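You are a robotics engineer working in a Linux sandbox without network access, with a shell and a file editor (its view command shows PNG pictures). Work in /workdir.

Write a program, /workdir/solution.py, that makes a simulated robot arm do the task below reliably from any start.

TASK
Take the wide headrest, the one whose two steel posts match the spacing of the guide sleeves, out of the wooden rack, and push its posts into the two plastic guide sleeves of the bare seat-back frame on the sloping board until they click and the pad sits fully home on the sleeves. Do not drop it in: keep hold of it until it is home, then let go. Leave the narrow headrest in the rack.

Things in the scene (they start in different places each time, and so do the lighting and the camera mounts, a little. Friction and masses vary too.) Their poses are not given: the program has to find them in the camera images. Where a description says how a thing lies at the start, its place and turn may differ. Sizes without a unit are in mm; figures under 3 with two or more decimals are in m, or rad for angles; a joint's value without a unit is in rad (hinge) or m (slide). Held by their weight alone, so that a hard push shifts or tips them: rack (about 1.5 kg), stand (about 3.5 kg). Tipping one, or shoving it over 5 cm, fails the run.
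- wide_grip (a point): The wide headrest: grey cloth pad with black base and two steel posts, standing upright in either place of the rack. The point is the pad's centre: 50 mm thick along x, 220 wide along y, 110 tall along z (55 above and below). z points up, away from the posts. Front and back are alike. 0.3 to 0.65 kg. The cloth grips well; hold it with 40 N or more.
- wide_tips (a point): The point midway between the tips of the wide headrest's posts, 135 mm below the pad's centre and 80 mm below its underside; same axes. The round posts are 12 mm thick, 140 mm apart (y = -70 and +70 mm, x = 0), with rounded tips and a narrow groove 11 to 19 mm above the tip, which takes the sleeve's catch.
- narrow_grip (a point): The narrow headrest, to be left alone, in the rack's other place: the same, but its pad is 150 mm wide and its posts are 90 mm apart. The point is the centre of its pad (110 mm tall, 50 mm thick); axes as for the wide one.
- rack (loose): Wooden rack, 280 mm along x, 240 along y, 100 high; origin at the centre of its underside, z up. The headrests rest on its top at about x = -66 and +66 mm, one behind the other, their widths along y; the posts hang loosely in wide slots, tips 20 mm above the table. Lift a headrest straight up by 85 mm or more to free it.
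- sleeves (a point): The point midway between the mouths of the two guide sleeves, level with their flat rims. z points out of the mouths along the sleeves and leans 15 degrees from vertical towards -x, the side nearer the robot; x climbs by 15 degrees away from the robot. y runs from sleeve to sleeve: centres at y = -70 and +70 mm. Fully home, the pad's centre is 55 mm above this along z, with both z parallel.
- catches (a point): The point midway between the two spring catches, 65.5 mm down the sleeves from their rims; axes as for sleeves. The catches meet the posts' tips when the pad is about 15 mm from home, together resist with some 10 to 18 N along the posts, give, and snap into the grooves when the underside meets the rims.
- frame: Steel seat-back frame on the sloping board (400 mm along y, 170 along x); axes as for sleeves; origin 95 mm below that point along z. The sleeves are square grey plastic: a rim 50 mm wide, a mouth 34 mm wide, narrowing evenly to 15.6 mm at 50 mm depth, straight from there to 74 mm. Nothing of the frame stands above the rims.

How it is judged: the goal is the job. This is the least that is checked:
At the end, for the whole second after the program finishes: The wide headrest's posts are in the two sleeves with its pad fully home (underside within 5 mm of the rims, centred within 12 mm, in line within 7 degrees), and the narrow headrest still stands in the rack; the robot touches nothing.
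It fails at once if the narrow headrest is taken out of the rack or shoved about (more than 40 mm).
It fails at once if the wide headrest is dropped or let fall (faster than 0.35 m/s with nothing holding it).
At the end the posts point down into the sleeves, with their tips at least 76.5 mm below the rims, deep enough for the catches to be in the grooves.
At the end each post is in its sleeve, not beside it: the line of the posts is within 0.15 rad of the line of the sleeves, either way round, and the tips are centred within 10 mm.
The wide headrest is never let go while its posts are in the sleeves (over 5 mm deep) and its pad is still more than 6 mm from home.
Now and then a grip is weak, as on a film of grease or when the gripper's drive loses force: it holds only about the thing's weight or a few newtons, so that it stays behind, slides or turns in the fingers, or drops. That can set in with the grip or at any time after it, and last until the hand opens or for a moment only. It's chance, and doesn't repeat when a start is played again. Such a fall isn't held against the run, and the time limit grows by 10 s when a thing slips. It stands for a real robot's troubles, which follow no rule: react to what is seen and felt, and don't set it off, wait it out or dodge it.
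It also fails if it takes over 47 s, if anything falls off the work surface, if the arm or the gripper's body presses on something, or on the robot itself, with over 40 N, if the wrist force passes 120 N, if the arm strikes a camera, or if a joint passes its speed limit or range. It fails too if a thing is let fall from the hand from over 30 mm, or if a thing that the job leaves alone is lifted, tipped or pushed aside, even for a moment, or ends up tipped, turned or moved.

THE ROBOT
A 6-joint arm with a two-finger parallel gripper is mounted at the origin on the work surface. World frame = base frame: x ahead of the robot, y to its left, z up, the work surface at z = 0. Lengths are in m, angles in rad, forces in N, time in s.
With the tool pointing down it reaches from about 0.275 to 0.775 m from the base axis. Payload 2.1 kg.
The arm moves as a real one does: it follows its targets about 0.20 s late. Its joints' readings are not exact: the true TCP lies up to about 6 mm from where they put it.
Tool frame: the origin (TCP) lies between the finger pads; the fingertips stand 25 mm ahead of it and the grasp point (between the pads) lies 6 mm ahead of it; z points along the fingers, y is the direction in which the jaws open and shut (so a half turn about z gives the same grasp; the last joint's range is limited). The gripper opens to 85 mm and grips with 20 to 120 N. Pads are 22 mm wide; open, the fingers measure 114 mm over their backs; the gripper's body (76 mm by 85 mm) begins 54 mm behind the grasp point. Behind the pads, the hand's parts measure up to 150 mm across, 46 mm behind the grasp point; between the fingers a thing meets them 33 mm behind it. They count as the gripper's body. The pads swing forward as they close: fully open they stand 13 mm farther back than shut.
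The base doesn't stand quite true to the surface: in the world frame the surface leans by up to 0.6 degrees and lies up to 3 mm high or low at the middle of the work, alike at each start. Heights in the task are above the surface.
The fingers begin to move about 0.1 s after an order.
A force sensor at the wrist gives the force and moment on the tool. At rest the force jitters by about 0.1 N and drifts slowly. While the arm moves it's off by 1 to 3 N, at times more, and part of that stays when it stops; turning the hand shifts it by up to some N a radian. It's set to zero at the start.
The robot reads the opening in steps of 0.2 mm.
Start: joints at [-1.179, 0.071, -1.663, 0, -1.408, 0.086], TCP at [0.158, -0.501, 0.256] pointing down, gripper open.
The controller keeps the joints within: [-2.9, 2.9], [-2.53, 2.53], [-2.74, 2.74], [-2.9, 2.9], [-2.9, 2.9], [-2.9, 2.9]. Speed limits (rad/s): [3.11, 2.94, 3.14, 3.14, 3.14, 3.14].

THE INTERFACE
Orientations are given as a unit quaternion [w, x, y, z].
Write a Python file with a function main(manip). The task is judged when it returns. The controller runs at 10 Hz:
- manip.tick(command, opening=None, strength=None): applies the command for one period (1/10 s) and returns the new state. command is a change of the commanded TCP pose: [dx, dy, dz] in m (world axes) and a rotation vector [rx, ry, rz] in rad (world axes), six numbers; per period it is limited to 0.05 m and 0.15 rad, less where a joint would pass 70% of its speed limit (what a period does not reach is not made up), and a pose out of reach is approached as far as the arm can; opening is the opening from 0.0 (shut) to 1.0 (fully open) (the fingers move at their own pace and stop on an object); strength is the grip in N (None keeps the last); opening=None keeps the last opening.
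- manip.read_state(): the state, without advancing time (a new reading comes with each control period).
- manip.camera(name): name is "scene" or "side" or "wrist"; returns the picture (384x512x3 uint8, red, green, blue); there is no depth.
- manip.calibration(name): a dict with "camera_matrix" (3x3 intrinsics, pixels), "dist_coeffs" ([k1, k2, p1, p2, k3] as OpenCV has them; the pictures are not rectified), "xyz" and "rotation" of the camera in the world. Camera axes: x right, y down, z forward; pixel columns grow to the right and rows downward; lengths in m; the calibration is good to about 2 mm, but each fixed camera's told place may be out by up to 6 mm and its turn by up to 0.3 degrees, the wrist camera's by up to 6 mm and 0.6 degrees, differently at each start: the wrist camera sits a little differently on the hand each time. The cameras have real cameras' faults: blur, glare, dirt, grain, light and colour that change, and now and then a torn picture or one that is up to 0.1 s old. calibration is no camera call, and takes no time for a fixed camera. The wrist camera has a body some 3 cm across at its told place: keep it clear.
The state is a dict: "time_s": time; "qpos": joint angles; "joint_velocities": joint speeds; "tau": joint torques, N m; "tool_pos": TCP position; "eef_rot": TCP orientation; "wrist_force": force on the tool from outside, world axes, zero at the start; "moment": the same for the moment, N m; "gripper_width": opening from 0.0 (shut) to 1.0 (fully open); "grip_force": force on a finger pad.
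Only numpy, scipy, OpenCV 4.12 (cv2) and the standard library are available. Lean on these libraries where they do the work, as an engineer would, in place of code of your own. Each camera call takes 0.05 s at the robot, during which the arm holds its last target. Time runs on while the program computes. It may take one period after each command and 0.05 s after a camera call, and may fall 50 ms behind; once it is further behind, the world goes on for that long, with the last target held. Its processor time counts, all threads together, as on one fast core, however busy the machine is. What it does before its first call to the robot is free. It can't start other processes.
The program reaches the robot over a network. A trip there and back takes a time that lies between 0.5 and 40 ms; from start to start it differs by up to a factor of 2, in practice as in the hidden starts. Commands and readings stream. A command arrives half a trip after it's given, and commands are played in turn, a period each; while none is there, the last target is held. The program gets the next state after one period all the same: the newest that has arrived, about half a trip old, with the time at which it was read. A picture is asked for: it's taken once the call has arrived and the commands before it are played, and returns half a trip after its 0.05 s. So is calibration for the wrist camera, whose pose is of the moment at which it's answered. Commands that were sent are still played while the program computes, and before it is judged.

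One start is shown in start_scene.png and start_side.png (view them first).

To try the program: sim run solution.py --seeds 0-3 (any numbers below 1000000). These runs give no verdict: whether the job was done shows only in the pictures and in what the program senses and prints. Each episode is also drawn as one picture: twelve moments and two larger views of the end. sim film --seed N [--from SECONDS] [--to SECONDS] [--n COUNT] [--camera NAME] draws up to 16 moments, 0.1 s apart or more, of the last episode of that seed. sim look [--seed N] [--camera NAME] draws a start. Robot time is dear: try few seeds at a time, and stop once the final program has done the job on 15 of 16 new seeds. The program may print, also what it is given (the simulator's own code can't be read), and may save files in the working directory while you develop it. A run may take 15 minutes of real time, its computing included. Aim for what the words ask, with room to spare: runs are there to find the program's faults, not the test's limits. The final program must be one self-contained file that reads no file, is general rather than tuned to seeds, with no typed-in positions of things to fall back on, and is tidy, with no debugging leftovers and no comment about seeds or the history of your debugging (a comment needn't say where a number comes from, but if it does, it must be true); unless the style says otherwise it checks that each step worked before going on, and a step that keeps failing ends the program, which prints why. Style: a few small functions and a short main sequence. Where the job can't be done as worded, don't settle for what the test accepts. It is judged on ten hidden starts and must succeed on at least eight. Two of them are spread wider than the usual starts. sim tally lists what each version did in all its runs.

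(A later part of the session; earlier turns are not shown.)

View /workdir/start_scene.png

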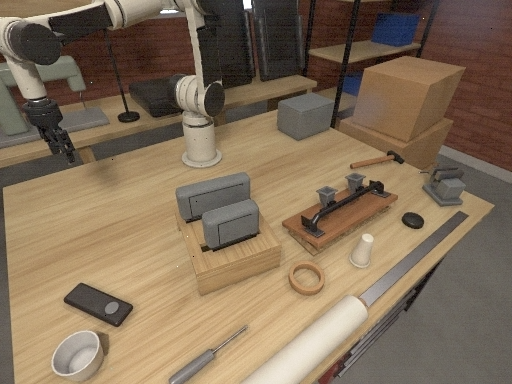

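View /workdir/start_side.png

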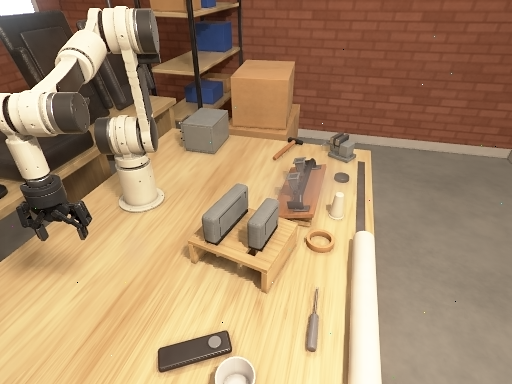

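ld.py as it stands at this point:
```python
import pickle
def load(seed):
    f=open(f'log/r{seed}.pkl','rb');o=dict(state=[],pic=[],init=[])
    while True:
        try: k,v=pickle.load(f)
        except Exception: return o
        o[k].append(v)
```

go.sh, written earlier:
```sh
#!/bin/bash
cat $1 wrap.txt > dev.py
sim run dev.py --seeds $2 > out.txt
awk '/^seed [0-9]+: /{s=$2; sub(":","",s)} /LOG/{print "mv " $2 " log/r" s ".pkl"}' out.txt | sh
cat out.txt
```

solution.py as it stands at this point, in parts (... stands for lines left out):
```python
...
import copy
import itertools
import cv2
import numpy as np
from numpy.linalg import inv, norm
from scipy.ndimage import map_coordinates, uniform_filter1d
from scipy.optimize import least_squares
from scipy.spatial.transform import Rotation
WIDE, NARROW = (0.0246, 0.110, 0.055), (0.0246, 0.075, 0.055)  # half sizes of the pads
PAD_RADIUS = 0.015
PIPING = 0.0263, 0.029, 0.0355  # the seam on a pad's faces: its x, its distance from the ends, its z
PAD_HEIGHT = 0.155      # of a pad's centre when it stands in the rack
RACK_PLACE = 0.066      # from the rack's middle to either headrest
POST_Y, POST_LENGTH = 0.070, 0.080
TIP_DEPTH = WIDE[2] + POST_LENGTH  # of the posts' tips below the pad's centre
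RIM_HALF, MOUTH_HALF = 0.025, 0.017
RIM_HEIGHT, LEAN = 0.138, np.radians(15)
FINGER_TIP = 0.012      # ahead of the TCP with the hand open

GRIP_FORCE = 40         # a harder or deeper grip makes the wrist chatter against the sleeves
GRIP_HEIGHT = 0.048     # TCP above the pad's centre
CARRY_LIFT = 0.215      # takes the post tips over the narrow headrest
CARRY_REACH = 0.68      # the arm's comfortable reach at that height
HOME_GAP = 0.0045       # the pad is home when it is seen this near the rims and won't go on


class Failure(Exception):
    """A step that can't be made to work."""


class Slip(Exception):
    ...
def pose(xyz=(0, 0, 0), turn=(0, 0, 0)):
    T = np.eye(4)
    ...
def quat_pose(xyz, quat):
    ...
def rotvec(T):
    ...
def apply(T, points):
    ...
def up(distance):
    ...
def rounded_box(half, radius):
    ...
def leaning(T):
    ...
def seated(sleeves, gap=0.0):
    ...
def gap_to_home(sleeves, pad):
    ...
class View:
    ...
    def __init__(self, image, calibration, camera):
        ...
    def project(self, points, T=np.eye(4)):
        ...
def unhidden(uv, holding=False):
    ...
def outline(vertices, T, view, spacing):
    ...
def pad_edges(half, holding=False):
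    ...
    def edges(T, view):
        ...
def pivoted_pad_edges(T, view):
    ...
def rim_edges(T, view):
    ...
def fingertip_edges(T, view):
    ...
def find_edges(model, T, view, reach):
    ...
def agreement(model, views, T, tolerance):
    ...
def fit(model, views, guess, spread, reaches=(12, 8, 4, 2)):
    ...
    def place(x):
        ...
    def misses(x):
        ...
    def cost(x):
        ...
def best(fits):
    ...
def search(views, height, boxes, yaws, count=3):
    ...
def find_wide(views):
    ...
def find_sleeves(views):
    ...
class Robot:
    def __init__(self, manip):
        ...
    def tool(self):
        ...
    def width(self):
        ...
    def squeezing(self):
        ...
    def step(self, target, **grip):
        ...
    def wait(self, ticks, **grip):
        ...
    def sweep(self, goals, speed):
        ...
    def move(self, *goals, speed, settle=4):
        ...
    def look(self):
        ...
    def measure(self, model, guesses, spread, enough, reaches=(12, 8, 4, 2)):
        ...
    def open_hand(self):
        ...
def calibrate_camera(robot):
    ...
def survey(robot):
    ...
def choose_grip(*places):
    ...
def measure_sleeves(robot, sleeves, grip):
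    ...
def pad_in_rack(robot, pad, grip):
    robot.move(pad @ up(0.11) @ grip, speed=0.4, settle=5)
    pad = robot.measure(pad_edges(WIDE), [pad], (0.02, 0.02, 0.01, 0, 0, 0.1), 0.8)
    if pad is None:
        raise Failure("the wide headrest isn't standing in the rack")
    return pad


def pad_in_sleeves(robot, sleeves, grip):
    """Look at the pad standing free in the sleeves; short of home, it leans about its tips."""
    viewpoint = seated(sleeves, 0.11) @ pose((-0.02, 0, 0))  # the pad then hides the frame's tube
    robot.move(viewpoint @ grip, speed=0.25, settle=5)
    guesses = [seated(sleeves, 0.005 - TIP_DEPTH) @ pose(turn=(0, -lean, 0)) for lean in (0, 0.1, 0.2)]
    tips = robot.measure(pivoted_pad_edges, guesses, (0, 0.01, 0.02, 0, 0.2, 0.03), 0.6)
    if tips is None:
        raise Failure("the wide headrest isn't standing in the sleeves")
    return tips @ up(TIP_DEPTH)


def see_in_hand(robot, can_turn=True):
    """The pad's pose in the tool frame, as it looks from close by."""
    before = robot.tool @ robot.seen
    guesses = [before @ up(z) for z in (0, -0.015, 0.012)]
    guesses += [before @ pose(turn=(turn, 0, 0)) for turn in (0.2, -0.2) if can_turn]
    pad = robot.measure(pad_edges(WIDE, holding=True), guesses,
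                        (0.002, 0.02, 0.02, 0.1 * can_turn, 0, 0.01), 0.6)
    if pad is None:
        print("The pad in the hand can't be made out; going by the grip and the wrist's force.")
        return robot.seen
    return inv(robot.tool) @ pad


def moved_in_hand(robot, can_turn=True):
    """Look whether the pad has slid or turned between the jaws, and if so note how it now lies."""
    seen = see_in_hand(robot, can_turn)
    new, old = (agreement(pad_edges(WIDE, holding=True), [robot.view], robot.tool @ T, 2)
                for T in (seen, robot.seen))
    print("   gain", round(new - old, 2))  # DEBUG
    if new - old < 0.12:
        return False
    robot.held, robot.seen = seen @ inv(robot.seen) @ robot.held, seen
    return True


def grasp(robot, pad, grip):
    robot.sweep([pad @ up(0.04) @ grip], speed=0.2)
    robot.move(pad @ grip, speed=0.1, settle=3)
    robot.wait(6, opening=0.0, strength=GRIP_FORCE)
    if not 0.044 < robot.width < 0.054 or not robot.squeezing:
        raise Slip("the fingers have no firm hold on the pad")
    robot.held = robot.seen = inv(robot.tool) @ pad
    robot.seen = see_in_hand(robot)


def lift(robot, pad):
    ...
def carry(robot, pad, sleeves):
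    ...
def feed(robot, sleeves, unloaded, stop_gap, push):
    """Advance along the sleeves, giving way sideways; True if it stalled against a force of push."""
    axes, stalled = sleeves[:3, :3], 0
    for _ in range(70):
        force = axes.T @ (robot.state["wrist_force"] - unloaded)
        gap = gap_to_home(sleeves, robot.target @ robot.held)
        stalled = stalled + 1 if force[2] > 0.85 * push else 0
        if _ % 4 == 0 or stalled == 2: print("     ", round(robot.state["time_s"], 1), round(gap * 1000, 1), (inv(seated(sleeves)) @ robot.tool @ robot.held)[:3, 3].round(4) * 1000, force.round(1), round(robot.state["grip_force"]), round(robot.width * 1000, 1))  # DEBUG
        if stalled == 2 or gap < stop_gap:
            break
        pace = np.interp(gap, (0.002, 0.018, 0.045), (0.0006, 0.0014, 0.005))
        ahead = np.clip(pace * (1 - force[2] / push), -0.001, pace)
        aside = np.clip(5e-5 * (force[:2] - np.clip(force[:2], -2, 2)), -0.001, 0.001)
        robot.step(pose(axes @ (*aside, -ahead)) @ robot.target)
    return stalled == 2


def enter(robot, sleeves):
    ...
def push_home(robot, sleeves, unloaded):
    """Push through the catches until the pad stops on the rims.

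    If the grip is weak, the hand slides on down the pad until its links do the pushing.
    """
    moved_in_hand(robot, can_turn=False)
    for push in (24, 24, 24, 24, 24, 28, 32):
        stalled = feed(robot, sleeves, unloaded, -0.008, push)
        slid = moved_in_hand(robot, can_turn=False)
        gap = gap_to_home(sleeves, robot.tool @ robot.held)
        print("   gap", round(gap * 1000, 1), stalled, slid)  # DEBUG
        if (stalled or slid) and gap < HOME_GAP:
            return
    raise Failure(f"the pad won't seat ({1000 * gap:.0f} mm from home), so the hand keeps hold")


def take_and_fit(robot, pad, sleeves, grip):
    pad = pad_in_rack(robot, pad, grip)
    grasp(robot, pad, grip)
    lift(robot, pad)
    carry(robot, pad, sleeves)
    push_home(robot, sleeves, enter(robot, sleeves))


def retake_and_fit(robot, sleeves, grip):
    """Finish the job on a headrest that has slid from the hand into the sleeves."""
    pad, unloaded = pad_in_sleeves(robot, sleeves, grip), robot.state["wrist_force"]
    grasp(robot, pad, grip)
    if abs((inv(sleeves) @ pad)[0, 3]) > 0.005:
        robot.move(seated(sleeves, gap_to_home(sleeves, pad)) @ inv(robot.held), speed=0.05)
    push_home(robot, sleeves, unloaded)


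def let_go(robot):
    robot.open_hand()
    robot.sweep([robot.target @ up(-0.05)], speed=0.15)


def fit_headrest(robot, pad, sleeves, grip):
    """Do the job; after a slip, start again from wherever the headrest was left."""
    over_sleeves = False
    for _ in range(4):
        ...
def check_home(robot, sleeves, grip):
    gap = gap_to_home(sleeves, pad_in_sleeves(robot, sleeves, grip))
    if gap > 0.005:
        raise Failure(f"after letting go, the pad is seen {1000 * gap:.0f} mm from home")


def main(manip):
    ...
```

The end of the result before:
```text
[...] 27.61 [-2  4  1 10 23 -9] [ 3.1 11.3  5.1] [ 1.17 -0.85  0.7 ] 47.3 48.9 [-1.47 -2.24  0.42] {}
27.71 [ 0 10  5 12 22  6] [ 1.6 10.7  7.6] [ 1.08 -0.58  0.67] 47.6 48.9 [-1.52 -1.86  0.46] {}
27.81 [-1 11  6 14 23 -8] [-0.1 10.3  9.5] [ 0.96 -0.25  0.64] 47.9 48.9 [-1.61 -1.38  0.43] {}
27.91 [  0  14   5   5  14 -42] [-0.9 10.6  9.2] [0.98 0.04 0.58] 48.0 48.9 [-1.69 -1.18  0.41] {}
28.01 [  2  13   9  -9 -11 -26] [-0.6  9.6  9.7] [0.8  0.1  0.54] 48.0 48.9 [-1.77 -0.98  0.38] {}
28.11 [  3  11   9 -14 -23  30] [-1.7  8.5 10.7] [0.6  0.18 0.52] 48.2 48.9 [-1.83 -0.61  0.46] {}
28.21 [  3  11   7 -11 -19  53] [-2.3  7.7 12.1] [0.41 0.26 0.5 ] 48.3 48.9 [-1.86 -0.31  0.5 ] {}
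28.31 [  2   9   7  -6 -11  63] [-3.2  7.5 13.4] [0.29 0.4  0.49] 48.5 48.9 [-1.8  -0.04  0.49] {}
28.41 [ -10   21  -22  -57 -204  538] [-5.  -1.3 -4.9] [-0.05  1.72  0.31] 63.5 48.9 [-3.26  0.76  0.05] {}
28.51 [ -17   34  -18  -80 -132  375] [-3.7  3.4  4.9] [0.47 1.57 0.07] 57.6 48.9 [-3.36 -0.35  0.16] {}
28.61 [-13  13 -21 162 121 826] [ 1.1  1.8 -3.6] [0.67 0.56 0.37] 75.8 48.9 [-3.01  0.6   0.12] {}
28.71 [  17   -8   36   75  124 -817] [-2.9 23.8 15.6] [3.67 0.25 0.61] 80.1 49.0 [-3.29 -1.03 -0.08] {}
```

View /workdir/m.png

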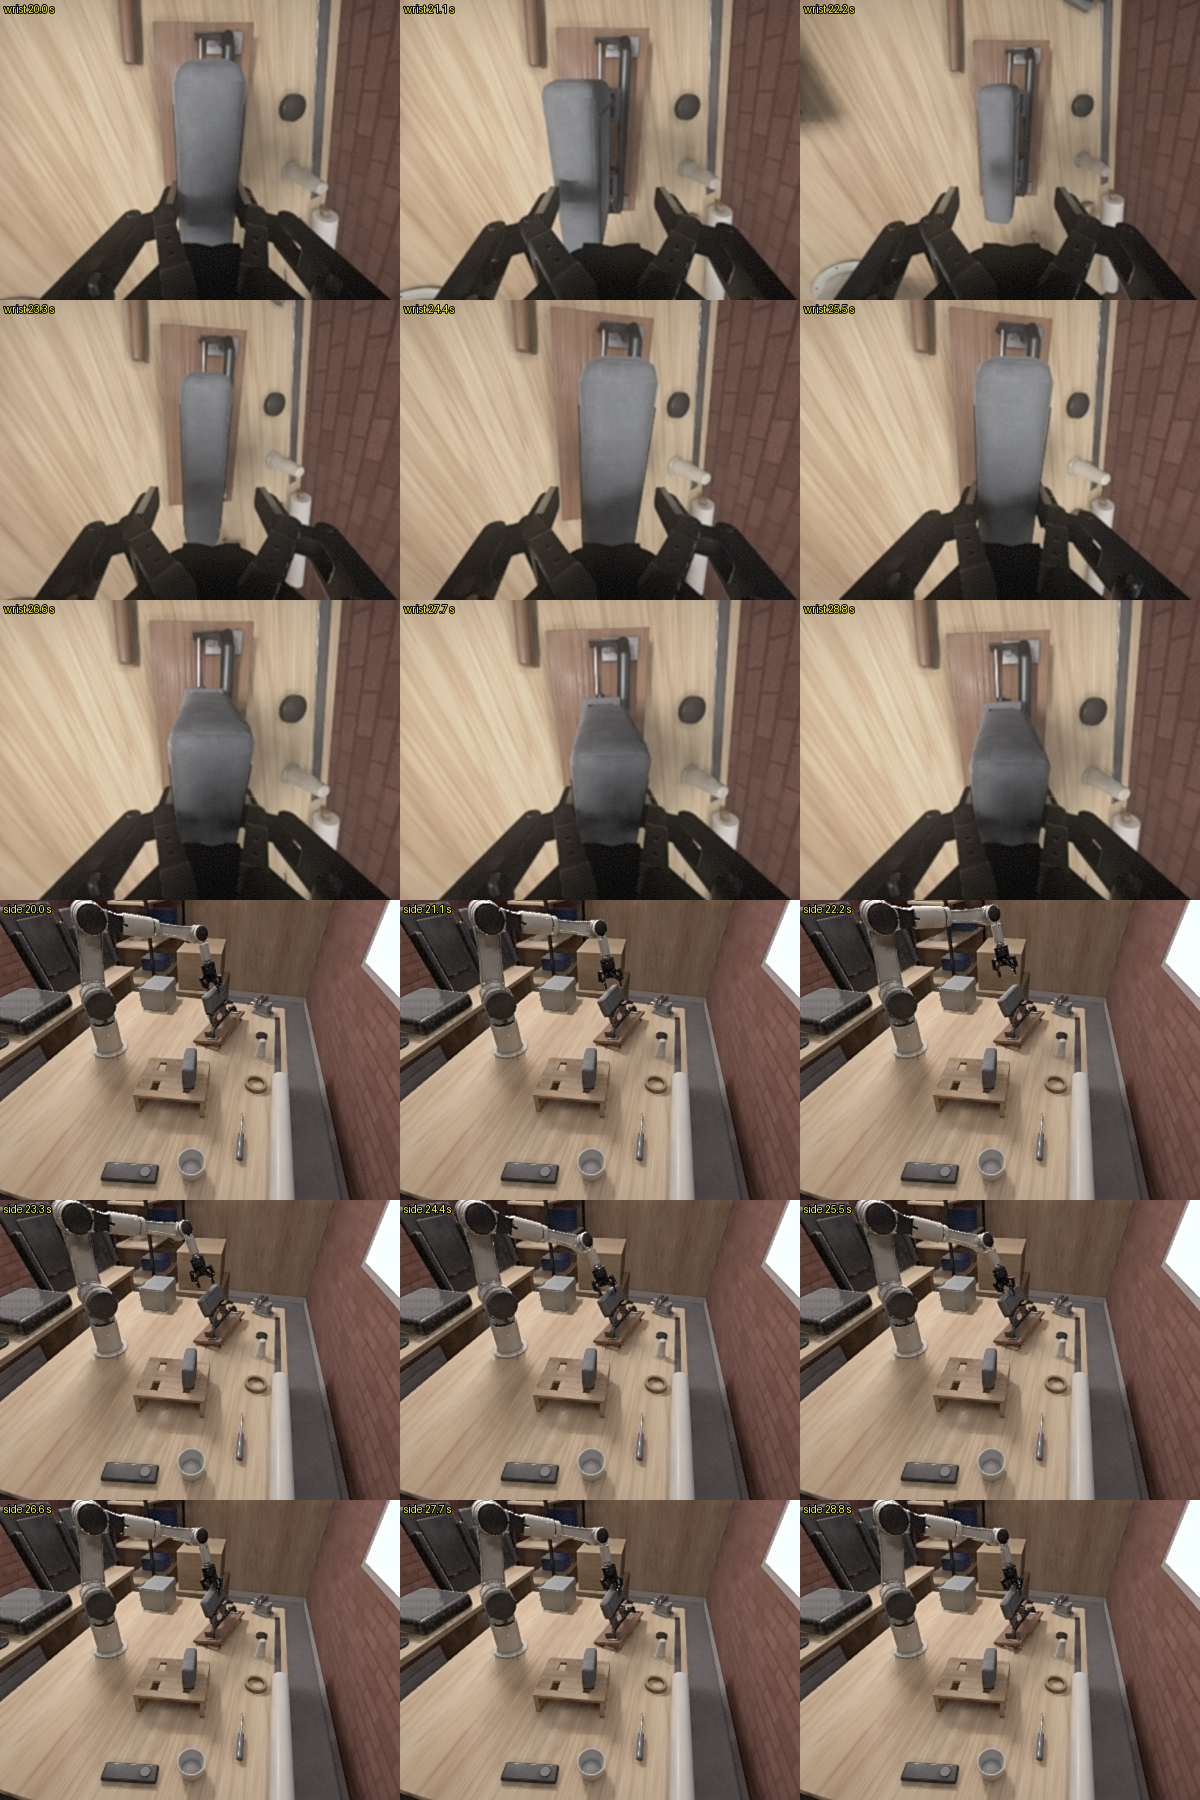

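```bash
cd /workdir; python3 - <<'E'
s=open('solution.py').read()
a=s.index("def pad_in_sleeves");b=s.index("def see_in_hand")
s=s[:a]+'''def pad_in_sleeves(robot, pad, grip):
    """Look at the pad standing free in the sleeves; short of home, it leans about its tips."""
    viewpoint = pad @ pose((-0.02, 0, 0.11))  # from here the pad hides the frame's tube
    robot.move(viewpoint @ grip, speed=0.25, settle=5)
    guesses = [pad @ up(-TIP_DEPTH) @ pose((0, 0, rise), (0, -lean, 0))
               for rise, lean in ((0, 0), (0.012, 0.1), (0.012, 0.2))]
    tips = robot.measure(pivoted_pad_edges, guesses, (0, 0.003, 0.02, 0, 0.2, 0.03), 0.55)
    if tips is None:
        raise Failure("the wide headrest isn't standing in the sleeves")
    return tips @ up(TIP_DEPTH)


'''+s[b:]
a=s.index("def retake_and_fit");b=s.index("def let_go")
s=s[:a]+'''def retake_and_fit(robot, sleeves, grip):
    """Finish the job on a headrest that has slid from the hand into the sleeves."""
    pad, unloaded = pad_in_sleeves(robot, seated(sleeves), grip), robot.state["wrist_force"]
    if norm(rotvec(inv(sleeves) @ pad)) < 0.06:
        grasp(robot, pad, grip)
    else:
        grasp(robot, pad_in_sleeves(robot, pad, grip), grip)
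        robot.move(seated(sleeves, 0.035) @ inv(robot.held), speed=0.04)
        unloaded = robot.state["wrist_force"]
    push_home(robot, sleeves, unloaded)


'''+s[b:]
s=s.replace("gap_to_home(sleeves, pad_in_sleeves(robot, sleeves, grip))","gap_to_home(sleeves, pad_in_sleeves(robot, seated(sleeves), grip))")
s=s.replace('''        robot.step(pose(axes @ (*aside, -ahead)) @ robot.target)
''','''        chatter = gap < 0.025 and abs(robot.state["joint_velocities"][5]) > 0.05
        if chatter: print("   gap: chatter")  # DEBUG
        robot.step(pose(axes @ (*aside, -ahead)) @ robot.target, strength=CALM_FORCE if chatter else None)
''')
s=s.replace("GRIP_HEIGHT =","CALM_FORCE = 27         # the grip if it chatters all the same, with the posts deep in the sleeves\nGRIP_HEIGHT =",1)
open('solution.py','w').write(s)
E
cat solution.py emu2.txt > x.py; ./go.sh x.py 100 | grep -v -E '^ {9,}1[789]'
```

```text
seed 100: ran (36.29 s, 0.38 s of it while the program computed)
  peaks (forces smoothed over 0.04 s; joint_speed as a share of its limit): {'wrist_N': 24.37, 'joint_speed': 0.38}
  printed:
    LOG log/4f8bfb.pkl
       measure 0.0 0.98 [-5.4  0.2 -2.6] [-0. -0. -0.]
       survey 0.91 0.99 [ 0.391 -0.232  0.155] 0.14 [0.527 0.336 0.142] -0.22
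       measure 7.5 1.0 [-1.   3.  -5.6] [ 0.   -0.   -0.29]
       measure 10.0 0.99 [ 0.5  1.5 -5.3] [0.   0.   0.41]
       measure 12.6 1.0 [ 0.4 -0.6  2.8] [ 1.32 -0.    0.26]
       measure 13.5 0.99 [ 0.2  0.1 -0.3] [0.13 0.   0.14]
       gain -0.0
       measure 17.5 0.89 [ 0.2  0.  -0. ] [-0.21 -0.    0.18]
       gain -0.0
       measure 19.5 0.94 [ 0.2 -0.1  0.1] [ 0.   -0.    0.18]
       gain -0.0
          20.0 13.9 [ 0.2 -0.1 16.9] [-0.2  0.1  1.1] 42 48.7
    Slip: emulated loss
       measure 22.6 0.61 [ 0.2 -4.8 10.4] [ -0.06 -10.26   1.2 ]
       measure 23.9 0.92 [ 0.  -2.6 -2.1] [ 0.    1.15 -1.9 ]
       measure 26.4 0.94 [ 0.4 -1.3  5.8] [ 3.49 -0.    0.31]
       measure 28.4 0.95 [ 0.3 -0.2 -1.9] [0.   0.   0.29]
       gain 0.01
          28.4 35.0 [ 0.6 -0.4 35.4] [0. 0. 0.] 42 48.9
          28.9 23.1 [ 0.2  0.8 29.3] [0.5 4.9 0.3] 42 48.9
          29.3 16.4 [-0.   0.6 19.9] [-1.   4.7  0.2] 42 48.9
          29.7 11.6 [ 0.1  1.  14.3] [-2.   4.2  1. ] 42 48.9
          30.1 8.3 [ 0.4  1.3 11. ] [-3.2  1.  10.3] 43 48.9
          30.5 6.0 [0.2 1.5 8.1] [-2.4  2.4  6.3] 43 48.9
          30.9 3.7 [-0.   1.6  5.1] [-1.2  3.1  3.3] 43 48.9
          31.3 1.4 [-0.1  1.7  2.7] [-0.5  2.6  0.8] 42 48.9
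          31.7 -0.9 [-0.2  1.6  0.4] [-0.3  0.6  0.5] 42 48.9
          32.1 -3.2 [ 0.4  3.4 -0.9] [0.  9.1 6.2] 43 48.9
          32.5 -4.1 [ 0.6  3.8 -1.3] [-2.9  1.7 25.6] 45 48.9
       measure 32.5 0.92 [ 0.6 -1.1 -5.3] [0.   0.   0.05]
       gain 0.66
       gap -6.7 True True
       measure 34.9 0.95 [ 0.  -0.2  1.8] [0.   0.63 0.1 ]
    The wide headrest is home.
seed 100 drawn, picture: /workdir/pics/film_35_100.png
1 run
```

```bash
cd /workdir; python3 - <<'E'
s=open('solution.py').read()
a=s.index("def see_in_hand");b=s.index("    new, old =")
s=s[:a]+'''def see_in_hand(robot, guide=None):
    """The pad's pose in the tool frame, seen from close by; guide is a pose it is parallel to."""
    before = robot.tool @ robot.seen
    if guide is None:
        turns, may_turn = (0, 0.2, -0.2), 0.1
    else:
        turns, may_turn, before[:3, :3] = (0,), 0, guide[:3, :3]
    guesses = [before @ pose((0, 0, z), (turn, 0, 0)) for turn in turns for z in (0, -0.015, 0.012)]
    pad = robot.measure(pad_edges(WIDE, holding=True), guesses, (0.002, 0.02, 0.02, may_turn, 0, 0.01), 0.6)
    if pad is None:
        print("The pad in the hand can't be made out; going by the grip and the wrist's force.")
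        return robot.seen
    return inv(robot.tool) @ pad


def moved_in_hand(robot, guide=None):
    """Look whether the pad has slid or turned between the jaws, and if so note how it now lies."""
    seen = see_in_hand(robot, guide)
'''+s[b:]
s=s.replace("robot.seen = see_in_hand(robot)","robot.seen = see_in_hand(robot, pad)").replace("can_turn=False","sleeves")
s=s.replace("for push in (24, 24, 24, 24, 24, 28, 32):","for push, near in [(24, HOME_GAP)] * 5 + [(32, CLICK_GAP)] * 2:").replace("and gap < HOME_GAP:","and gap < near:")
s=s.replace("HOME_GAP = 0.0045       # the pad is home when it is seen this near the rims and won't go on","HOME_GAP = 0.0045       # the pad is home when it is seen this near the rims and won't go on,\nCLICK_GAP = 0.008       # or this near, past the catches, and a harder push doesn't move it either")
open('debug.py','w').write(s)
open('solution.py','w').write(''.join(l for l in s.splitlines(True) if '# DEBUG' not in l))
E
cat solution.py; awk 'length>105' solution.py
```

```text
"""Take the wide headrest from the rack and click it into the sleeves of the seat-back frame.

Things are located by fitting their edges in the wrist camera's pictures. Poses are 4x4
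matrices; lengths are in m, angles in rad, forces in N.
"""
import copy
import itertools

import cv2
import numpy as np
from numpy.linalg import inv, norm
from scipy.ndimage import map_coordinates, uniform_filter1d
from scipy.optimize import least_squares
from scipy.spatial.transform import Rotation

WIDE, NARROW = (0.0246, 0.110, 0.055), (0.0246, 0.075, 0.055)  # half sizes of the pads
PAD_RADIUS = 0.015
PIPING = 0.0263, 0.029, 0.0355  # the seam on a pad's faces: its x, its distance from the ends, its z
PAD_HEIGHT = 0.155      # of a pad's centre when it stands in the rack
RACK_PLACE = 0.066      # from the rack's middle to either headrest
POST_Y, POST_LENGTH = 0.070, 0.080
TIP_DEPTH = WIDE[2] + POST_LENGTH  # of the posts' tips below the pad's centre
RIM_HALF, MOUTH_HALF = 0.025, 0.017
RIM_HEIGHT, LEAN = 0.138, np.radians(15)
FINGER_TIP = 0.012      # ahead of the TCP with the hand open

GRIP_FORCE = 40         # a harder or deeper grip makes the wrist chatter against the sleeves
CALM_FORCE = 27         # the grip if it chatters all the same, with the posts deep in the sleeves
GRIP_HEIGHT = 0.048     # TCP above the pad's centre
CARRY_LIFT = 0.215      # takes the post tips over the narrow headrest
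CARRY_REACH = 0.68      # the arm's comfortable reach at that height
HOME_GAP = 0.0045       # the pad is home when it is seen this near the rims and won't go on,
CLICK_GAP = 0.008       # or this near, past the catches, and a harder push doesn't move it either


class Failure(Exception):
    """A step that can't be made to work."""


class Slip(Exception):
    """The headrest is not, or no longer, properly in the hand."""


# ---------------------------------------------------------------- geometry

def pose(xyz=(0, 0, 0), turn=(0, 0, 0)):
    T = np.eye(4)
    T[:3, :3], T[:3, 3] = Rotation.from_rotvec(turn).as_matrix(), xyz
    return T


def quat_pose(xyz, quat):
    return pose(xyz, Rotation.from_quat(quat, scalar_first=True).as_rotvec())


def rotvec(T):
    return Rotation.from_matrix(T[:3, :3]).as_rotvec()


def apply(T, points):
    return points @ T[:3, :3].T + T[:3, 3]


def up(distance):
    return pose((0, 0, distance))


def rounded_box(half, radius):
    corner = np.vstack([np.eye(3), (1 - np.eye(3)) * 0.5 ** 0.5, np.full(3, 0.6)])
    return np.vstack([(np.array(half) - radius + radius * corner) * signs
                      for signs in itertools.product((-1, 1), repeat=3)])


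def leaning(T):
    """The sleeves' pose at T's place and heading: y level, z leaning towards the robot."""
    return pose(T[:3, 3], (0, 0, np.arctan2(-T[0, 1], T[1, 1]))) @ pose(turn=(0, -LEAN, 0))


def seated(sleeves, gap=0.0):
    """The pad's pose in line with the sleeves, its underside gap above the rims."""
    return sleeves @ up(WIDE[2] + gap)


def gap_to_home(sleeves, pad):
    return (inv(seated(sleeves)) @ pad)[2, 3]


# ---------------------------------------------------------------- vision

class View:
    """A wrist picture as two maps: log brightness, and how much greyer than wood it is."""

    def __init__(self, image, calibration, camera):
        self.K, self.camera = calibration["camera_matrix"], camera
        if np.any(calibration["dist_coeffs"]):
            image = cv2.undistort(image, self.K, calibration["dist_coeffs"])
        smooth = cv2.GaussianBlur(image.astype(np.float32), (0, 0), 0.8)
        log = np.log(smooth + 0.1 * float(np.median(smooth[::4, ::4])) + 2)
        light, grey = log.sum(axis=2) / 3, log[..., 2] - log[..., 0]
        self.light = light - np.median(light[:230:4, ::4])
        wood = np.percentile(grey[:230:4, ::4], 35)
        self.grey = grey - wood
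        red, blue = np.exp(log[..., 0]), np.exp(log[..., 2])
        self.tint = (blue * np.exp(-wood - 0.38) - red) / cv2.blur(red, (31, 31))

    def project(self, points, T=np.eye(4)):
        p = apply(inv(self.camera) @ T, points) @ self.K.T
        return p[..., :2] / np.maximum(p[..., 2:], 1e-3)


def unhidden(uv, holding=False):
    """Which pixels are in the picture and not behind the hand."""
    u, v = uv[..., 0], uv[..., 1]
    free = v < 205 if holding else (v < 225) | ((abs(u - 264) < 45) & (v < 290))
    return free & (u > 3) & (u < 508) & (v > 3)


def outline(vertices, T, view, spacing):
    """Points spacing pixels apart on a convex body's outline, and the outline's directions."""
    uv = view.project(vertices, T)
    hull = cv2.convexHull(uv.astype(np.float32), returnPoints=False).ravel()
    after = np.roll(hull, -1)
    length = np.minimum(norm(uv[after] - uv[hull], axis=1), 1000)
    run = np.r_[0, np.cumsum(length)]
    at = np.arange(spacing / 2, run[-1], spacing)
    side = np.searchsorted(run, at) - 1
    along = (vertices[after] - vertices[hull])[side]
    return vertices[hull][side] + ((at - run[side]) / length[side])[:, None] * along, along


# An edge model gives points, their edges' directions, the map that rises on crossing
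# those edges inwards, and which of the points can be used.

def pad_edges(half, holding=False):
    vertices = rounded_box(half, PAD_RADIUS)

    def edges(T, view):
        points, along = outline(vertices, T, view, 3)
        if abs((inv(T) @ view.camera)[0, 3]) < half[0]:  # from straight above, the piping shows
            x, y, z = PIPING
            sides = abs(points[:, 1]) < half[1] - y
            points[sides, 0], points[sides, 2] = np.copysign(x, points[sides, 0]), z
        return points, along, view.tint, unhidden(view.project(points, T), holding)
    return edges


def pivoted_pad_edges(T, view):
    """The wide pad's edges, with T the pose of the point between its posts' tips."""
    points, *rest = pad_edges(WIDE)(T @ up(TIP_DEPTH), view)
    return points + (0, 0, TIP_DEPTH), *rest


def rim_edges(T, view):
    points, along = [], []
    for y, (half, way), (a, b), t in itertools.product(
            (-POST_Y, POST_Y), ((RIM_HALF, 1), (MOUTH_HALF, -1)),
            ((1, 0), (0, 1), (-1, 0), (0, -1)), np.linspace(-0.8, 0.8, 9)):
        points.append([half * (a - b * t), y + half * (b + a * t), 0])
        along.append([way * b, -way * a, 0])
    points = np.array(points)
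    return points, np.array(along), view.light + 1.5 * view.grey, unhidden(view.project(points, T))


def fingertip_edges(T, view):
    finger = rounded_box((0.011, 0.004, 0.019), 0.001)
    parts = [outline(finger + (0, y, FINGER_TIP - 0.019), T, view, 1.5) for y in (-0.0465, 0.0465)]
    points, along = map(np.vstack, zip(*parts))
    return points, along, -np.exp(view.light), points[:, 2] > FINGER_TIP - 0.012


def find_edges(model, T, view, reach):
    """For each model point, the strongest edge within reach pixels across its own."""
    points, along, feature, usable = model(T, view)
    points, along = points[usable], along[usable]
    uv = view.project(points, T)
    tangent = view.project(points + 1e-4 * along / norm(along, axis=1, keepdims=True), T) - uv
    inward = tangent[:, ::-1] * (-1, 1) / norm(tangent, axis=1, keepdims=True)
    offsets = np.arange(-reach - 1, reach + 1.01, 0.25)
    at = uv[:, None] + offsets[:, None] * inward[:, None]
    profile = map_coordinates(feature, [at[..., 1], at[..., 0]], order=1, mode="nearest")
    rise, offsets = profile[:, 8:] - profile[:, :-8], offsets[4:-4]
    best = np.argmax(rise * (1 - 0.4 * (offsets / reach) ** 2), axis=1)
    weight = np.clip(rise[np.arange(len(best)), best] / 0.12, 0, 1)
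    return points, uv + offsets[best, None] * inward, inward, weight


def agreement(model, views, T, tolerance):
    """The share of the model's edges that the pictures show within tolerance pixels."""
    hits = []
    for view in views:
        points, uv, _, weight = find_edges(model, T, view, tolerance + 1)
        hits.extend(weight * (norm(view.project(points, T) - uv, axis=1) < tolerance))
    return float(np.mean(hits)) if hits else 0.0


def fit(model, views, guess, spread, reaches=(12, 8, 4, 2)):
    """Refine a pose; returns (share of the edges that match, pose).

    spread says how far it may be off in its own axes: x, y, z and the turns about them.
    """
    free = np.flatnonzero(spread)

    def place(x):
        change = np.zeros(6)
        change[free] = x * np.array(spread)[free]
        return guess @ pose(change[:3], change[3:])

    def misses(x):
        T = place(x)
        return np.concatenate([np.sum((view.project(points, T) - uv) * inward, axis=1)
                               for view, (points, uv, inward, _) in zip(views, found)])

    def cost(x):
        miss, scale = misses(x), max(0.7, reach / 4)
        return np.r_[weight * np.sign(miss) * scale * np.log1p((miss / scale) ** 2) ** 0.5, 2 * x]

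    x = np.zeros(len(free))
    for reach in reaches:
        found = [find_edges(model, place(x), view, reach) for view in views]
        weight = np.concatenate([f[3] for f in found])
        if len(weight) < 30:
            return 0.0, guess
        x = least_squares(cost, x, method="lm", max_nfev=30).x
    return agreement(model, views, place(x), 1.5), place(x)


def best(fits):
    return max(fits, key=lambda scored: scored[0])


def search(views, height, boxes, yaws, count=3):
    """Upright poses at which grey boxes (x, y, half x, half y) best stand out from wood."""
    cell = 0.005
    grid = np.mgrid[0.15:0.90:cell, -0.65:0.65:cell, height:height + 1].reshape(3, 150, -1)
    grid = np.moveaxis(grid, 0, -1)
    pixels = [view.project(grid).astype(np.float32) for view in views]
    plan = np.min([np.where(unhidden(uv), cv2.remap(view.grey, uv, None, cv2.INTER_LINEAR), np.inf)
                   for view, uv in zip(views, pixels)], axis=0)
    plan = np.clip(np.nan_to_num(plan, posinf=0), 0, 0.3).astype(np.float32)
    x, y = np.mgrid[-32:33, -32:33] * cell
    scores = []
    for yaw in yaws:
        u, v = x * np.cos(yaw) + y * np.sin(yaw), y * np.cos(yaw) - x * np.sin(yaw)
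        away = np.min([np.maximum(abs(u - a) - c, abs(v - b) - d) for a, b, c, d in boxes], axis=0)
        inner, ring = away < 0, (away > 0.003) & (away < 0.025)
        scores.append(cv2.filter2D(plan, -1, inner / inner.sum() - ring / ring.sum()))
    score, turn = np.max(scores, axis=0), np.argmax(scores, axis=0)
    for _ in range(count):
        i, j = np.unravel_index(score.argmax(), score.shape)
        yield pose(grid[i, j], (0, 0, yaws[turn[i, j]]))
        score[max(i - 6, 0):i + 7, max(j - 6, 0):j + 7] = -1


def find_wide(views):
    """The wide pad, told from the narrow one by fitting both; its x points away from the robot."""
    fits, spread = [], (0.02, 0.02, 0.001, 0, 0, 0.15)
    boxes = [(-RACK_PLACE, 0, *WIDE[:2]), (RACK_PLACE, 0, *NARROW[:2])]
    for rack in search(views, PAD_HEIGHT + 0.04, boxes, np.radians(np.arange(-180, 180, 7.5))):
        (match, wide), (other, _) = (
            fit(pad_edges(half), views, rack @ pose((x, 0, -0.04)), spread)
            for half, x in ((WIDE, -RACK_PLACE), (NARROW, RACK_PLACE)))
        fits.append(((match + other) / 2, wide @ pose(turn=(0, 0, np.pi * (wide[0, 0] < 0)))))
    return best(fits)


def find_sleeves(views):
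    boxes = [(0, y, RIM_HALF, RIM_HALF) for y in (-POST_Y, POST_Y)]
    boxes.append((0.045, 0, 0.008, 0.14))  # the frame's tube
    return best(fit(rim_edges, views, leaning(spot), (0.02, 0.02, 0.005, 0, 0, 0.15), (6, 4, 3, 2))
                for spot in search(views, RIM_HEIGHT, boxes, np.radians(np.arange(-75, 76, 5)), 4))


# ---------------------------------------------------------------- the robot

class Robot:
    def __init__(self, manip):
        self.manip, self.state = manip, manip.read_state()
        self.target = self.tool
        self.calibration = manip.calibration("wrist")
        self.mount = inv(self.tool) @ quat_pose(self.calibration["xyz"], self.calibration["rotation"])
        self.held = None  # the pad's pose in the tool frame while it is in the hand
        self.seen = None  # the same, as last fitted from close by; only its changes are used
        self.view = None  # the last picture

    @property
    def tool(self):
        return quat_pose(self.state["tool_pos"], self.state["eef_rot"])

    @property
    def width(self):
        return 0.085 * self.state["gripper_width"]

    @property
    def squeezing(self):
        return self.state["grip_force"] > 0.7 * GRIP_FORCE

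    def step(self, target, **grip):
        command = np.r_[target[:3, 3] - self.target[:3, 3], rotvec(target @ inv(self.target))]
        self.state, self.target = self.manip.tick(command, **grip), target
        if self.held is not None and self.width < 0.040:
            raise Slip("the headrest slid out of the fingers")

    def wait(self, ticks, **grip):
        for _ in range(ticks):
            self.step(self.target, **grip)

    def sweep(self, goals, speed):
        """Go through the goals in straight lines, easing the start, the corners and the stop."""
        start, path = self.target, [np.r_[self.target[:3, 3], 0, 0, 0]]
        for goal in goals:
            end = np.r_[goal[:3, 3], rotvec(goal @ inv(start))]
            way = end - path[-1]
            ticks = int(10 * max(norm(way[:3]) / speed, norm(way[3:]) / 0.8)) + 1
            path += list(np.linspace(path[-1], end, ticks + 1)[1:])
        path = np.pad(path, ((1, 2), (0, 0)), mode="edge")
        for point in uniform_filter1d(path, 5, axis=0, mode="nearest"):
            self.step(pose(point[:3], point[3:]) @ pose(turn=rotvec(start)))
            if norm(self.state["wrist_force"]) > 40:
                raise Failure("the hand ran into something")

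    def move(self, *goals, speed, settle=4):
        """Sweep and come to rest at the last goal, making up what the controller cut short."""
        for _ in range(2):
            self.sweep(goals, speed)
            self.wait(settle)
            error = inv(self.target) @ self.tool
            if norm(error[:3, 3]) < 0.005 and norm(rotvec(error)) < 0.02:
                return
            self.target, goals = self.tool, goals[-1:]
        raise Failure(f"the arm can't reach {goals[0][:3, 3].round(3)}")

    def look(self):
        self.view = View(self.manip.camera("wrist"), self.calibration, self.tool @ self.mount)
        return self.view

    def measure(self, model, guesses, spread, enough, reaches=(12, 8, 4, 2)):
        """A pose fitted to a fresh picture, or None if three pictures give no good match."""
        for _ in range(3):
            view, fits = self.look(), []
            for guess in guesses:
                fits.append(fit(model, [view], guess, spread, reaches))
                if fits[-1][0] > 0.85:
                    break
            match, found = best(fits)
            if match > enough:
                return found
            self.wait(1)
        return None

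    def open_hand(self):
        self.held = None
        for _ in range(20):
            self.wait(1, opening=1.0)
            if self.width > 0.082:
                return
        raise Failure("the hand doesn't open")


# ---------------------------------------------------------------- the steps

def calibrate_camera(robot):
    """Correct the wrist camera's told place by where it sees the fingertips."""
    tips = robot.measure(fingertip_edges, [robot.tool], (0.005, 0.005, 0.005, 0, 0, 0), 0.6)
    if tips is None:
        raise Failure("the wrist camera doesn't show the fingertips")
    robot.mount = inv(tips) @ robot.tool @ robot.mount


def survey(robot):
    """Rough poses of the wide pad and the sleeves, from views high over the work."""
    views = []
    for y, enough in ((-0.2, None), (0.2, 0.78), (0.38, 0.75), (0.0, 0.7), (-0.38, 0.55)):
        robot.move(pose((0.42, y, 0.49), (0, -0.25, 0)) @ pose(turn=(np.pi, 0, 0)), speed=0.4)
        views.append(robot.look())
        if enough:
            (pad_match, pad), (rim_match, sleeves) = find_wide(views), find_sleeves(views)
            if min(pad_match, rim_match) > enough:
                return pad, leaning(sleeves)
    raise Failure("can't find the " + ("headrests" if pad_match < rim_match else "sleeves"))


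def choose_grip(*places):
    """The tool's pose on the pad, the way round that keeps the last joint farthest from its stops."""
    twist = [np.arctan2(T[1, 0], T[0, 0]) - np.arctan2(T[1, 3], T[0, 3]) for T in places]
    yaw = -np.copysign(np.pi / 2, max(twist) + min(twist))
    return pose((0, 0, GRIP_HEIGHT), (0, 0, yaw)) @ pose(turn=(np.pi, 0, 0))


def measure_sleeves(robot, sleeves, grip):
    """Look from where the hand will later hold the pad, so that the arm's errors cancel."""
    robot.move(seated(sleeves, 0.06) @ grip, speed=0.4, settle=5)
    sleeves = robot.measure(rim_edges, [sleeves], (0.02, 0.02, 0.02, 0, 0, 0.1), 0.7, (10, 6, 3, 2))
    if sleeves is None:
        raise Failure("the sleeves aren't where they were first seen")
    return leaning(sleeves)


def pad_in_rack(robot, pad, grip):
    robot.move(pad @ up(0.11) @ grip, speed=0.4, settle=5)
    pad = robot.measure(pad_edges(WIDE), [pad], (0.02, 0.02, 0.01, 0, 0, 0.1), 0.8)
    if pad is None:
        raise Failure("the wide headrest isn't standing in the rack")
    return pad


def pad_in_sleeves(robot, pad, grip):
    """Look at the pad standing free in the sleeves; short of home, it leans about its tips."""
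    viewpoint = pad @ pose((-0.02, 0, 0.11))  # from here the pad hides the frame's tube
    robot.move(viewpoint @ grip, speed=0.25, settle=5)
    guesses = [pad @ up(-TIP_DEPTH) @ pose((0, 0, rise), (0, -lean, 0))
               for rise, lean in ((0, 0), (0.012, 0.1), (0.012, 0.2))]
    tips = robot.measure(pivoted_pad_edges, guesses, (0, 0.003, 0.02, 0, 0.2, 0.03), 0.55)
    if tips is None:
        raise Failure("the wide headrest isn't standing in the sleeves")
    return tips @ up(TIP_DEPTH)


def see_in_hand(robot, guide=None):
    """The pad's pose in the tool frame, seen from close by; guide is a pose it is parallel to."""
    before = robot.tool @ robot.seen
    if guide is None:
        turns, may_turn = (0, 0.2, -0.2), 0.1
    else:
        turns, may_turn, before[:3, :3] = (0,), 0, guide[:3, :3]
    guesses = [before @ pose((0, 0, z), (turn, 0, 0)) for turn in turns for z in (0, -0.015, 0.012)]
    pad = robot.measure(pad_edges(WIDE, holding=True), guesses, (0.002, 0.02, 0.02, may_turn, 0, 0.01), 0.6)
    if pad is None:
        print("The pad in the hand can't be made out; going by the grip and the wrist's force.")
        return robot.seen
    return inv(robot.tool) @ pad


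def moved_in_hand(robot, guide=None):
    """Look whether the pad has slid or turned between the jaws, and if so note how it now lies."""
    seen = see_in_hand(robot, guide)
    new, old = (agreement(pad_edges(WIDE, holding=True), [robot.view], robot.tool @ T, 2)
                for T in (seen, robot.seen))
    if new - old < 0.12:
        return False
    robot.held, robot.seen = seen @ inv(robot.seen) @ robot.held, seen
    return True


def grasp(robot, pad, grip):
    robot.sweep([pad @ up(0.04) @ grip], speed=0.2)
    robot.move(pad @ grip, speed=0.1, settle=3)
    robot.wait(6, opening=0.0, strength=GRIP_FORCE)
    if not 0.044 < robot.width < 0.054 or not robot.squeezing:
        raise Slip("the fingers have no firm hold on the pad")
    robot.held = robot.seen = inv(robot.tool) @ pad
    robot.seen = see_in_hand(robot, pad)


def lift(robot, pad):
    """Raise the headrest a little and see that it comes along; if not, set it down again."""
    robot.move(up(0.015) @ robot.target, speed=0.1, settle=2)
    if moved_in_hand(robot) or not robot.squeezing:
        risen = (robot.tool @ robot.held)[2, 3] - pad[2, 3]
        robot.move(up(-np.clip(risen, 0, 0.015)) @ robot.target, speed=0.05)
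        raise Slip("the headrest didn't come up with the hand")


def carry(robot, pad, sleeves):
    """Straight out of the rack, over the narrow headrest, and to just above the sleeves."""
    hand = inv(robot.held)
    hover = seated(sleeves, POST_LENGTH + 0.02)
    high = [up(CARRY_LIFT) @ pad @ hand, hover @ hand]
    for T in high:
        T[:2, 3] *= min(1, CARRY_REACH / norm(T[:2, 3]))
        T[2, 3] = high[0][2, 3]
    robot.move(up(0.12) @ pad @ hand, *high, hover @ hand, speed=0.3)


def feed(robot, sleeves, unloaded, stop_gap, push):
    """Advance along the sleeves, giving way sideways; True if it stalled against a force of push."""
    axes, stalled = sleeves[:3, :3], 0
    for _ in range(70):
        force = axes.T @ (robot.state["wrist_force"] - unloaded)
        gap = gap_to_home(sleeves, robot.target @ robot.held)
        stalled = stalled + 1 if force[2] > 0.85 * push else 0
        if stalled == 2 or gap < stop_gap:
            break
        pace = np.interp(gap, (0.002, 0.018, 0.045), (0.0006, 0.0014, 0.005))
        ahead = np.clip(pace * (1 - force[2] / push), -0.001, pace)
        aside = np.clip(5e-5 * (force[:2] - np.clip(force[:2], -2, 2)), -0.001, 0.001)
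        chatter = gap < 0.025 and abs(robot.state["joint_velocities"][5]) > 0.05
        robot.step(pose(axes @ (*aside, -ahead)) @ robot.target, strength=CALM_FORCE if chatter else None)
    return stalled == 2


def enter(robot, sleeves):
    """Guide the posts down to just short of the catches; returns the wrist's force in free air."""
    for attempt in range(3):
        if moved_in_hand(robot) or attempt:
            robot.move(seated(sleeves, POST_LENGTH + 0.02) @ inv(robot.held), speed=0.1)
        unloaded = robot.state["wrist_force"]
        feed(robot, sleeves, unloaded, 0.02, 12)
        if gap_to_home(sleeves, robot.tool @ robot.held) < 0.06:
            return unloaded
        robot.move(pose(0.02 * sleeves[:3, 2]) @ robot.target, speed=0.1)
    raise Failure("the posts don't go into the sleeves")


def push_home(robot, sleeves, unloaded):
    """Push through the catches until the pad stops on the rims.

    If the grip is weak, the hand slides on down the pad until its links do the pushing.
    """
    moved_in_hand(robot, sleeves)
    for push, near in [(24, HOME_GAP)] * 5 + [(32, CLICK_GAP)] * 2:
        stalled = feed(robot, sleeves, unloaded, -0.008, push)
        slid = moved_in_hand(robot, sleeves)
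        gap = gap_to_home(sleeves, robot.tool @ robot.held)
        if (stalled or slid) and gap < near:
            return
    raise Failure(f"the pad won't seat ({1000 * gap:.0f} mm from home), so the hand keeps hold")


def take_and_fit(robot, pad, sleeves, grip):
    pad = pad_in_rack(robot, pad, grip)
    grasp(robot, pad, grip)
    lift(robot, pad)
    carry(robot, pad, sleeves)
    push_home(robot, sleeves, enter(robot, sleeves))


def retake_and_fit(robot, sleeves, grip):
    """Finish the job on a headrest that has slid from the hand into the sleeves."""
    pad, unloaded = pad_in_sleeves(robot, seated(sleeves), grip), robot.state["wrist_force"]
    if norm(rotvec(inv(sleeves) @ pad)) < 0.06:
        grasp(robot, pad, grip)
    else:
        grasp(robot, pad_in_sleeves(robot, pad, grip), grip)
        robot.move(seated(sleeves, 0.035) @ inv(robot.held), speed=0.04)
        unloaded = robot.state["wrist_force"]
    push_home(robot, sleeves, unloaded)


def let_go(robot):
    robot.open_hand()
    robot.sweep([robot.target @ up(-0.05)], speed=0.15)


def fit_headrest(robot, pad, sleeves, grip):
    """Do the job; after a slip, start again from wherever the headrest was left."""
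    over_sleeves = False
    for _ in range(4):
        try:
            if over_sleeves:
                return retake_and_fit(robot, sleeves, grip)
            return take_and_fit(robot, pad, sleeves, grip)
        except Slip as slip:
            print(f"Slip: {slip}")
            over_sleeves = norm((robot.tool - sleeves)[:2, 3]) < norm((robot.tool - pad)[:2, 3])
            let_go(robot)
    raise Failure("the headrest keeps slipping")


def check_home(robot, sleeves, grip):
    gap = gap_to_home(sleeves, pad_in_sleeves(robot, seated(sleeves), grip))
    if gap > 0.005:
        raise Failure(f"after letting go, the pad is seen {1000 * gap:.0f} mm from home")


def main(manip):
    robot = Robot(manip)
    try:
        calibrate_camera(robot)
        pad, sleeves = survey(robot)
        grip = choose_grip(pad, sleeves)
        sleeves = measure_sleeves(robot, sleeves, grip)
        fit_headrest(robot, pad, sleeves, grip)
        let_go(robot)
        check_home(robot, sleeves, grip)
        print("The wide headrest is home.")
    except Failure as failure:
        print(f"Stopped: {failure}")
    pad = robot.measure(pad_edges(WIDE, holding=True), guesses, (0.002, 0.02, 0.02, may_turn, 0, 0.01), 0.6)
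        robot.step(pose(axes @ (*aside, -ahead)) @ robot.target, strength=CALM_FORCE if chatter else None)
```

```bash
cd /workdir; python3 - <<'E'
s=open('debug.py').read()
s=s.replace("import copy\n","")
s=s.replace('''    """A wrist picture as two maps: log brightness, and how much greyer than wood it is."""''','''    """A wrist picture and its camera's pose.

    light is log brightness. grey and tint both tell how much greyer than wood a pixel is:
    grey ignores shade, while tint is linear in the pixels and so places edges more truly.
    """''')
s=s.replace('''    best = np.argmax(rise * (1 - 0.4 * (offsets / reach) ** 2), axis=1)
    weight = np.clip(rise[np.arange(len(best)), best] / 0.12, 0, 1)
    return points, uv + offsets[best, None] * inward, inward, weight''','''    peak = np.argmax(rise * (1 - 0.4 * (offsets / reach) ** 2), axis=1)
    weight = np.clip(rise[np.arange(len(peak)), peak] / 0.12, 0, 1)
    return points, uv + offsets[peak, None] * inward, inward, weight''')
s=s.replace('''    grid = np.mgrid[0.15:0.90:cell, -0.65:0.65:cell, height:height + 1].reshape(3, 150, -1)
    grid = np.moveaxis(grid, 0, -1)
''','''    x, y = np.mgrid[0.15:0.90:cell, -0.65:0.65:cell]
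    grid = np.dstack([x, y, np.full_like(x, height)])
''')
s=s.replace('''    pad = robot.measure(pad_edges(WIDE, holding=True), guesses, (0.002, 0.02, 0.02, may_turn, 0, 0.01), 0.6)
''','''    spread = (0.002, 0.02, 0.02, may_turn, 0, 0.01)
    pad = robot.measure(pad_edges(WIDE, holding=True), guesses, spread, 0.6)
''')
s=s.replace('''        robot.step(pose(axes @ (*aside, -ahead)) @ robot.target, strength=CALM_FORCE if chatter else None)
''','''        robot.step(pose(axes @ (*aside, -ahead)) @ robot.target,
                   strength=CALM_FORCE if chatter else None)
''')
s=s.replace('''mm from home")


def main''','''mm from home")
    print(f"The wide headrest is home: its pad is seen {1000 * gap:.1f} mm from the rims.")


def main''').replace('''        print("The wide headrest is home.")\n''','')
s=s.replace('''"""Look from where the hand will later hold the pad, so that the arm's errors cancel."""''','''"""Look from near where the hand will later hold the pad, so that the arm's errors cancel."""''')
s=s.replace("@ pose(turn=(np.pi, 0, 0)), speed=0.4)","@ pose(turn=(np.pi, 0, 0)), speed=0.4)")
open('debug.py','w').write(s)
open('solution.py','w').write(''.join(l for l in s.splitlines(True) if '# DEBUG' not in l))
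E
cat > t11.py <<'E'
from solution import *
import solution as S
from ld import load
tool=lambda s:quat_pose(s['tool_pos'],s['eef_rot'])
_b=S.best
def b(f):
    f=list(f);print(sorted([round(x[0],2) for x in f])[::-1],end=' ');return _b(f)
S.best=b
for r in [15,17]+list(range(100,110)):
  L=load(r);i0=L['init'][0];cal=i0['cal0'];W=L['pic']
  C=inv(tool(i0['s0']))@quat_pose(cal['xyz'],cal['rotation'])
  m,T=fit(fingertip_edges,[View(W[0]['img'],cal,C)],np.eye(4),(.005,)*3+(0,0,0));C=inv(T)@C
  V=[View(p['img'],cal,tool(p['state'])@C) for p in W[1:3]]
  print(r,end=' ');find_wide(V);find_sleeves(V);print()
E
python3 t11.py; sim run solution.py --seeds 200-205
```

```text
15 [0.78, 0.77, 0.56] [0.95, 0.21, 0.19, 0.17] 
17 [0.96, 0.75, 0.75] [0.99, 0.37, 0.3, 0.25] 
100 [0.9, 0.74, 0.64] [0.99, 0.25, 0.21, 0.17] 
101 [0.9, 0.68, 0.63] [0.98, 0.32, 0.28, 0.27] 
102 [0.92, 0.7, 0.67] [0.99, 0.22, 0.22, 0.19] 
103 [0.95, 0.73, 0.7] [0.99, 0.21, 0.2, 0.15] 
104 [0.97, 0.97, 0.73] [0.99, 0.3, 0.23, 0.18] 
105 [0.93, 0.7, 0.65] [0.88, 0.32, 0.29, 0.25] 
106 [0.95, 0.72, 0.69] [0.97, 0.31, 0.26, 0.19] 
107 [0.98, 0.96, 0.76] [0.95, 0.29, 0.26, 0.25] 
108 [0.97, 0.75, 0.72] [0.96, 0.64, 0.25, 0.25] 
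109 [0.95, 0.7, 0.18] [1.0, 0.34, 0.22, 0.21] 
seed 200: ran (25.97 s, 0.39 s of it while the program computed)
  peaks (forces smoothed over 0.04 s; joint_speed as a share of its limit): {'wrist_N': 26.21, 'joint_speed': 0.37}
  printed:
    The wide headrest is home: its pad is seen 2.9 mm from the rims.
seed 201: ran (26.31 s, 0.39 s of it while the program computed)
  peaks (forces smoothed over 0.04 s; joint_speed as a share of its limit): {'wrist_N': 23.97, 'joint_speed': 0.37}
  printed:
    The wide headrest is home: its pad is seen 3.8 mm from the rims.
seed 202: ran (26.67 s, 0.4 s of it while the program computed)
  peaks (forces smoothed over 0.04 s; joint_speed as a share of its limit): {'wrist_N': 30.75, 'joint_speed': 0.34}
  printed:
    The wide headrest is home: its pad is seen 2.6 mm from the rims.
seed 203: ran (26.61 s, 0.39 s of it while the program computed)
  peaks (forces smoothed over 0.04 s; joint_speed as a share of its limit): {'wrist_N': 26.03, 'joint_speed': 0.33}
  printed:
    The wide headrest is home: its pad is seen 1.5 mm from the rims.
seed 204: ran (25.82 s, 0.41 s of it while the program computed)
  peaks (forces smoothed over 0.04 s; joint_speed as a share of its limit): {'wrist_N': 26.66, 'joint_speed': 0.33}
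  printed:
    The wide headrest is home: its pad is seen 1.0 mm from the rims.
seed 205: ran (25.94 s, 0.39 s of it while the program computed)
  peaks (forces smoothed over 0.04 s; joint_speed as a share of its limit): {'wrist_N': 27.9, 'joint_speed': 0.37}
  printed:
    The wide headrest is home: its pad is seen 2.9 mm from the rims.
seed 200 drawn, picture: /workdir/pics/film_41_200.png
seed 201 drawn, picture: /workdir/pics/film_41_201.png
seed 202 drawn, picture: /workdir/pics/film_41_202.png
seed 203 drawn, picture: /workdir/pics/film_41_203.png
seed 204 drawn, picture: /workdir/pics/film_41_204.png
seed 205 drawn, picture: /workdir/pics/film_41_205.png
6 run
```

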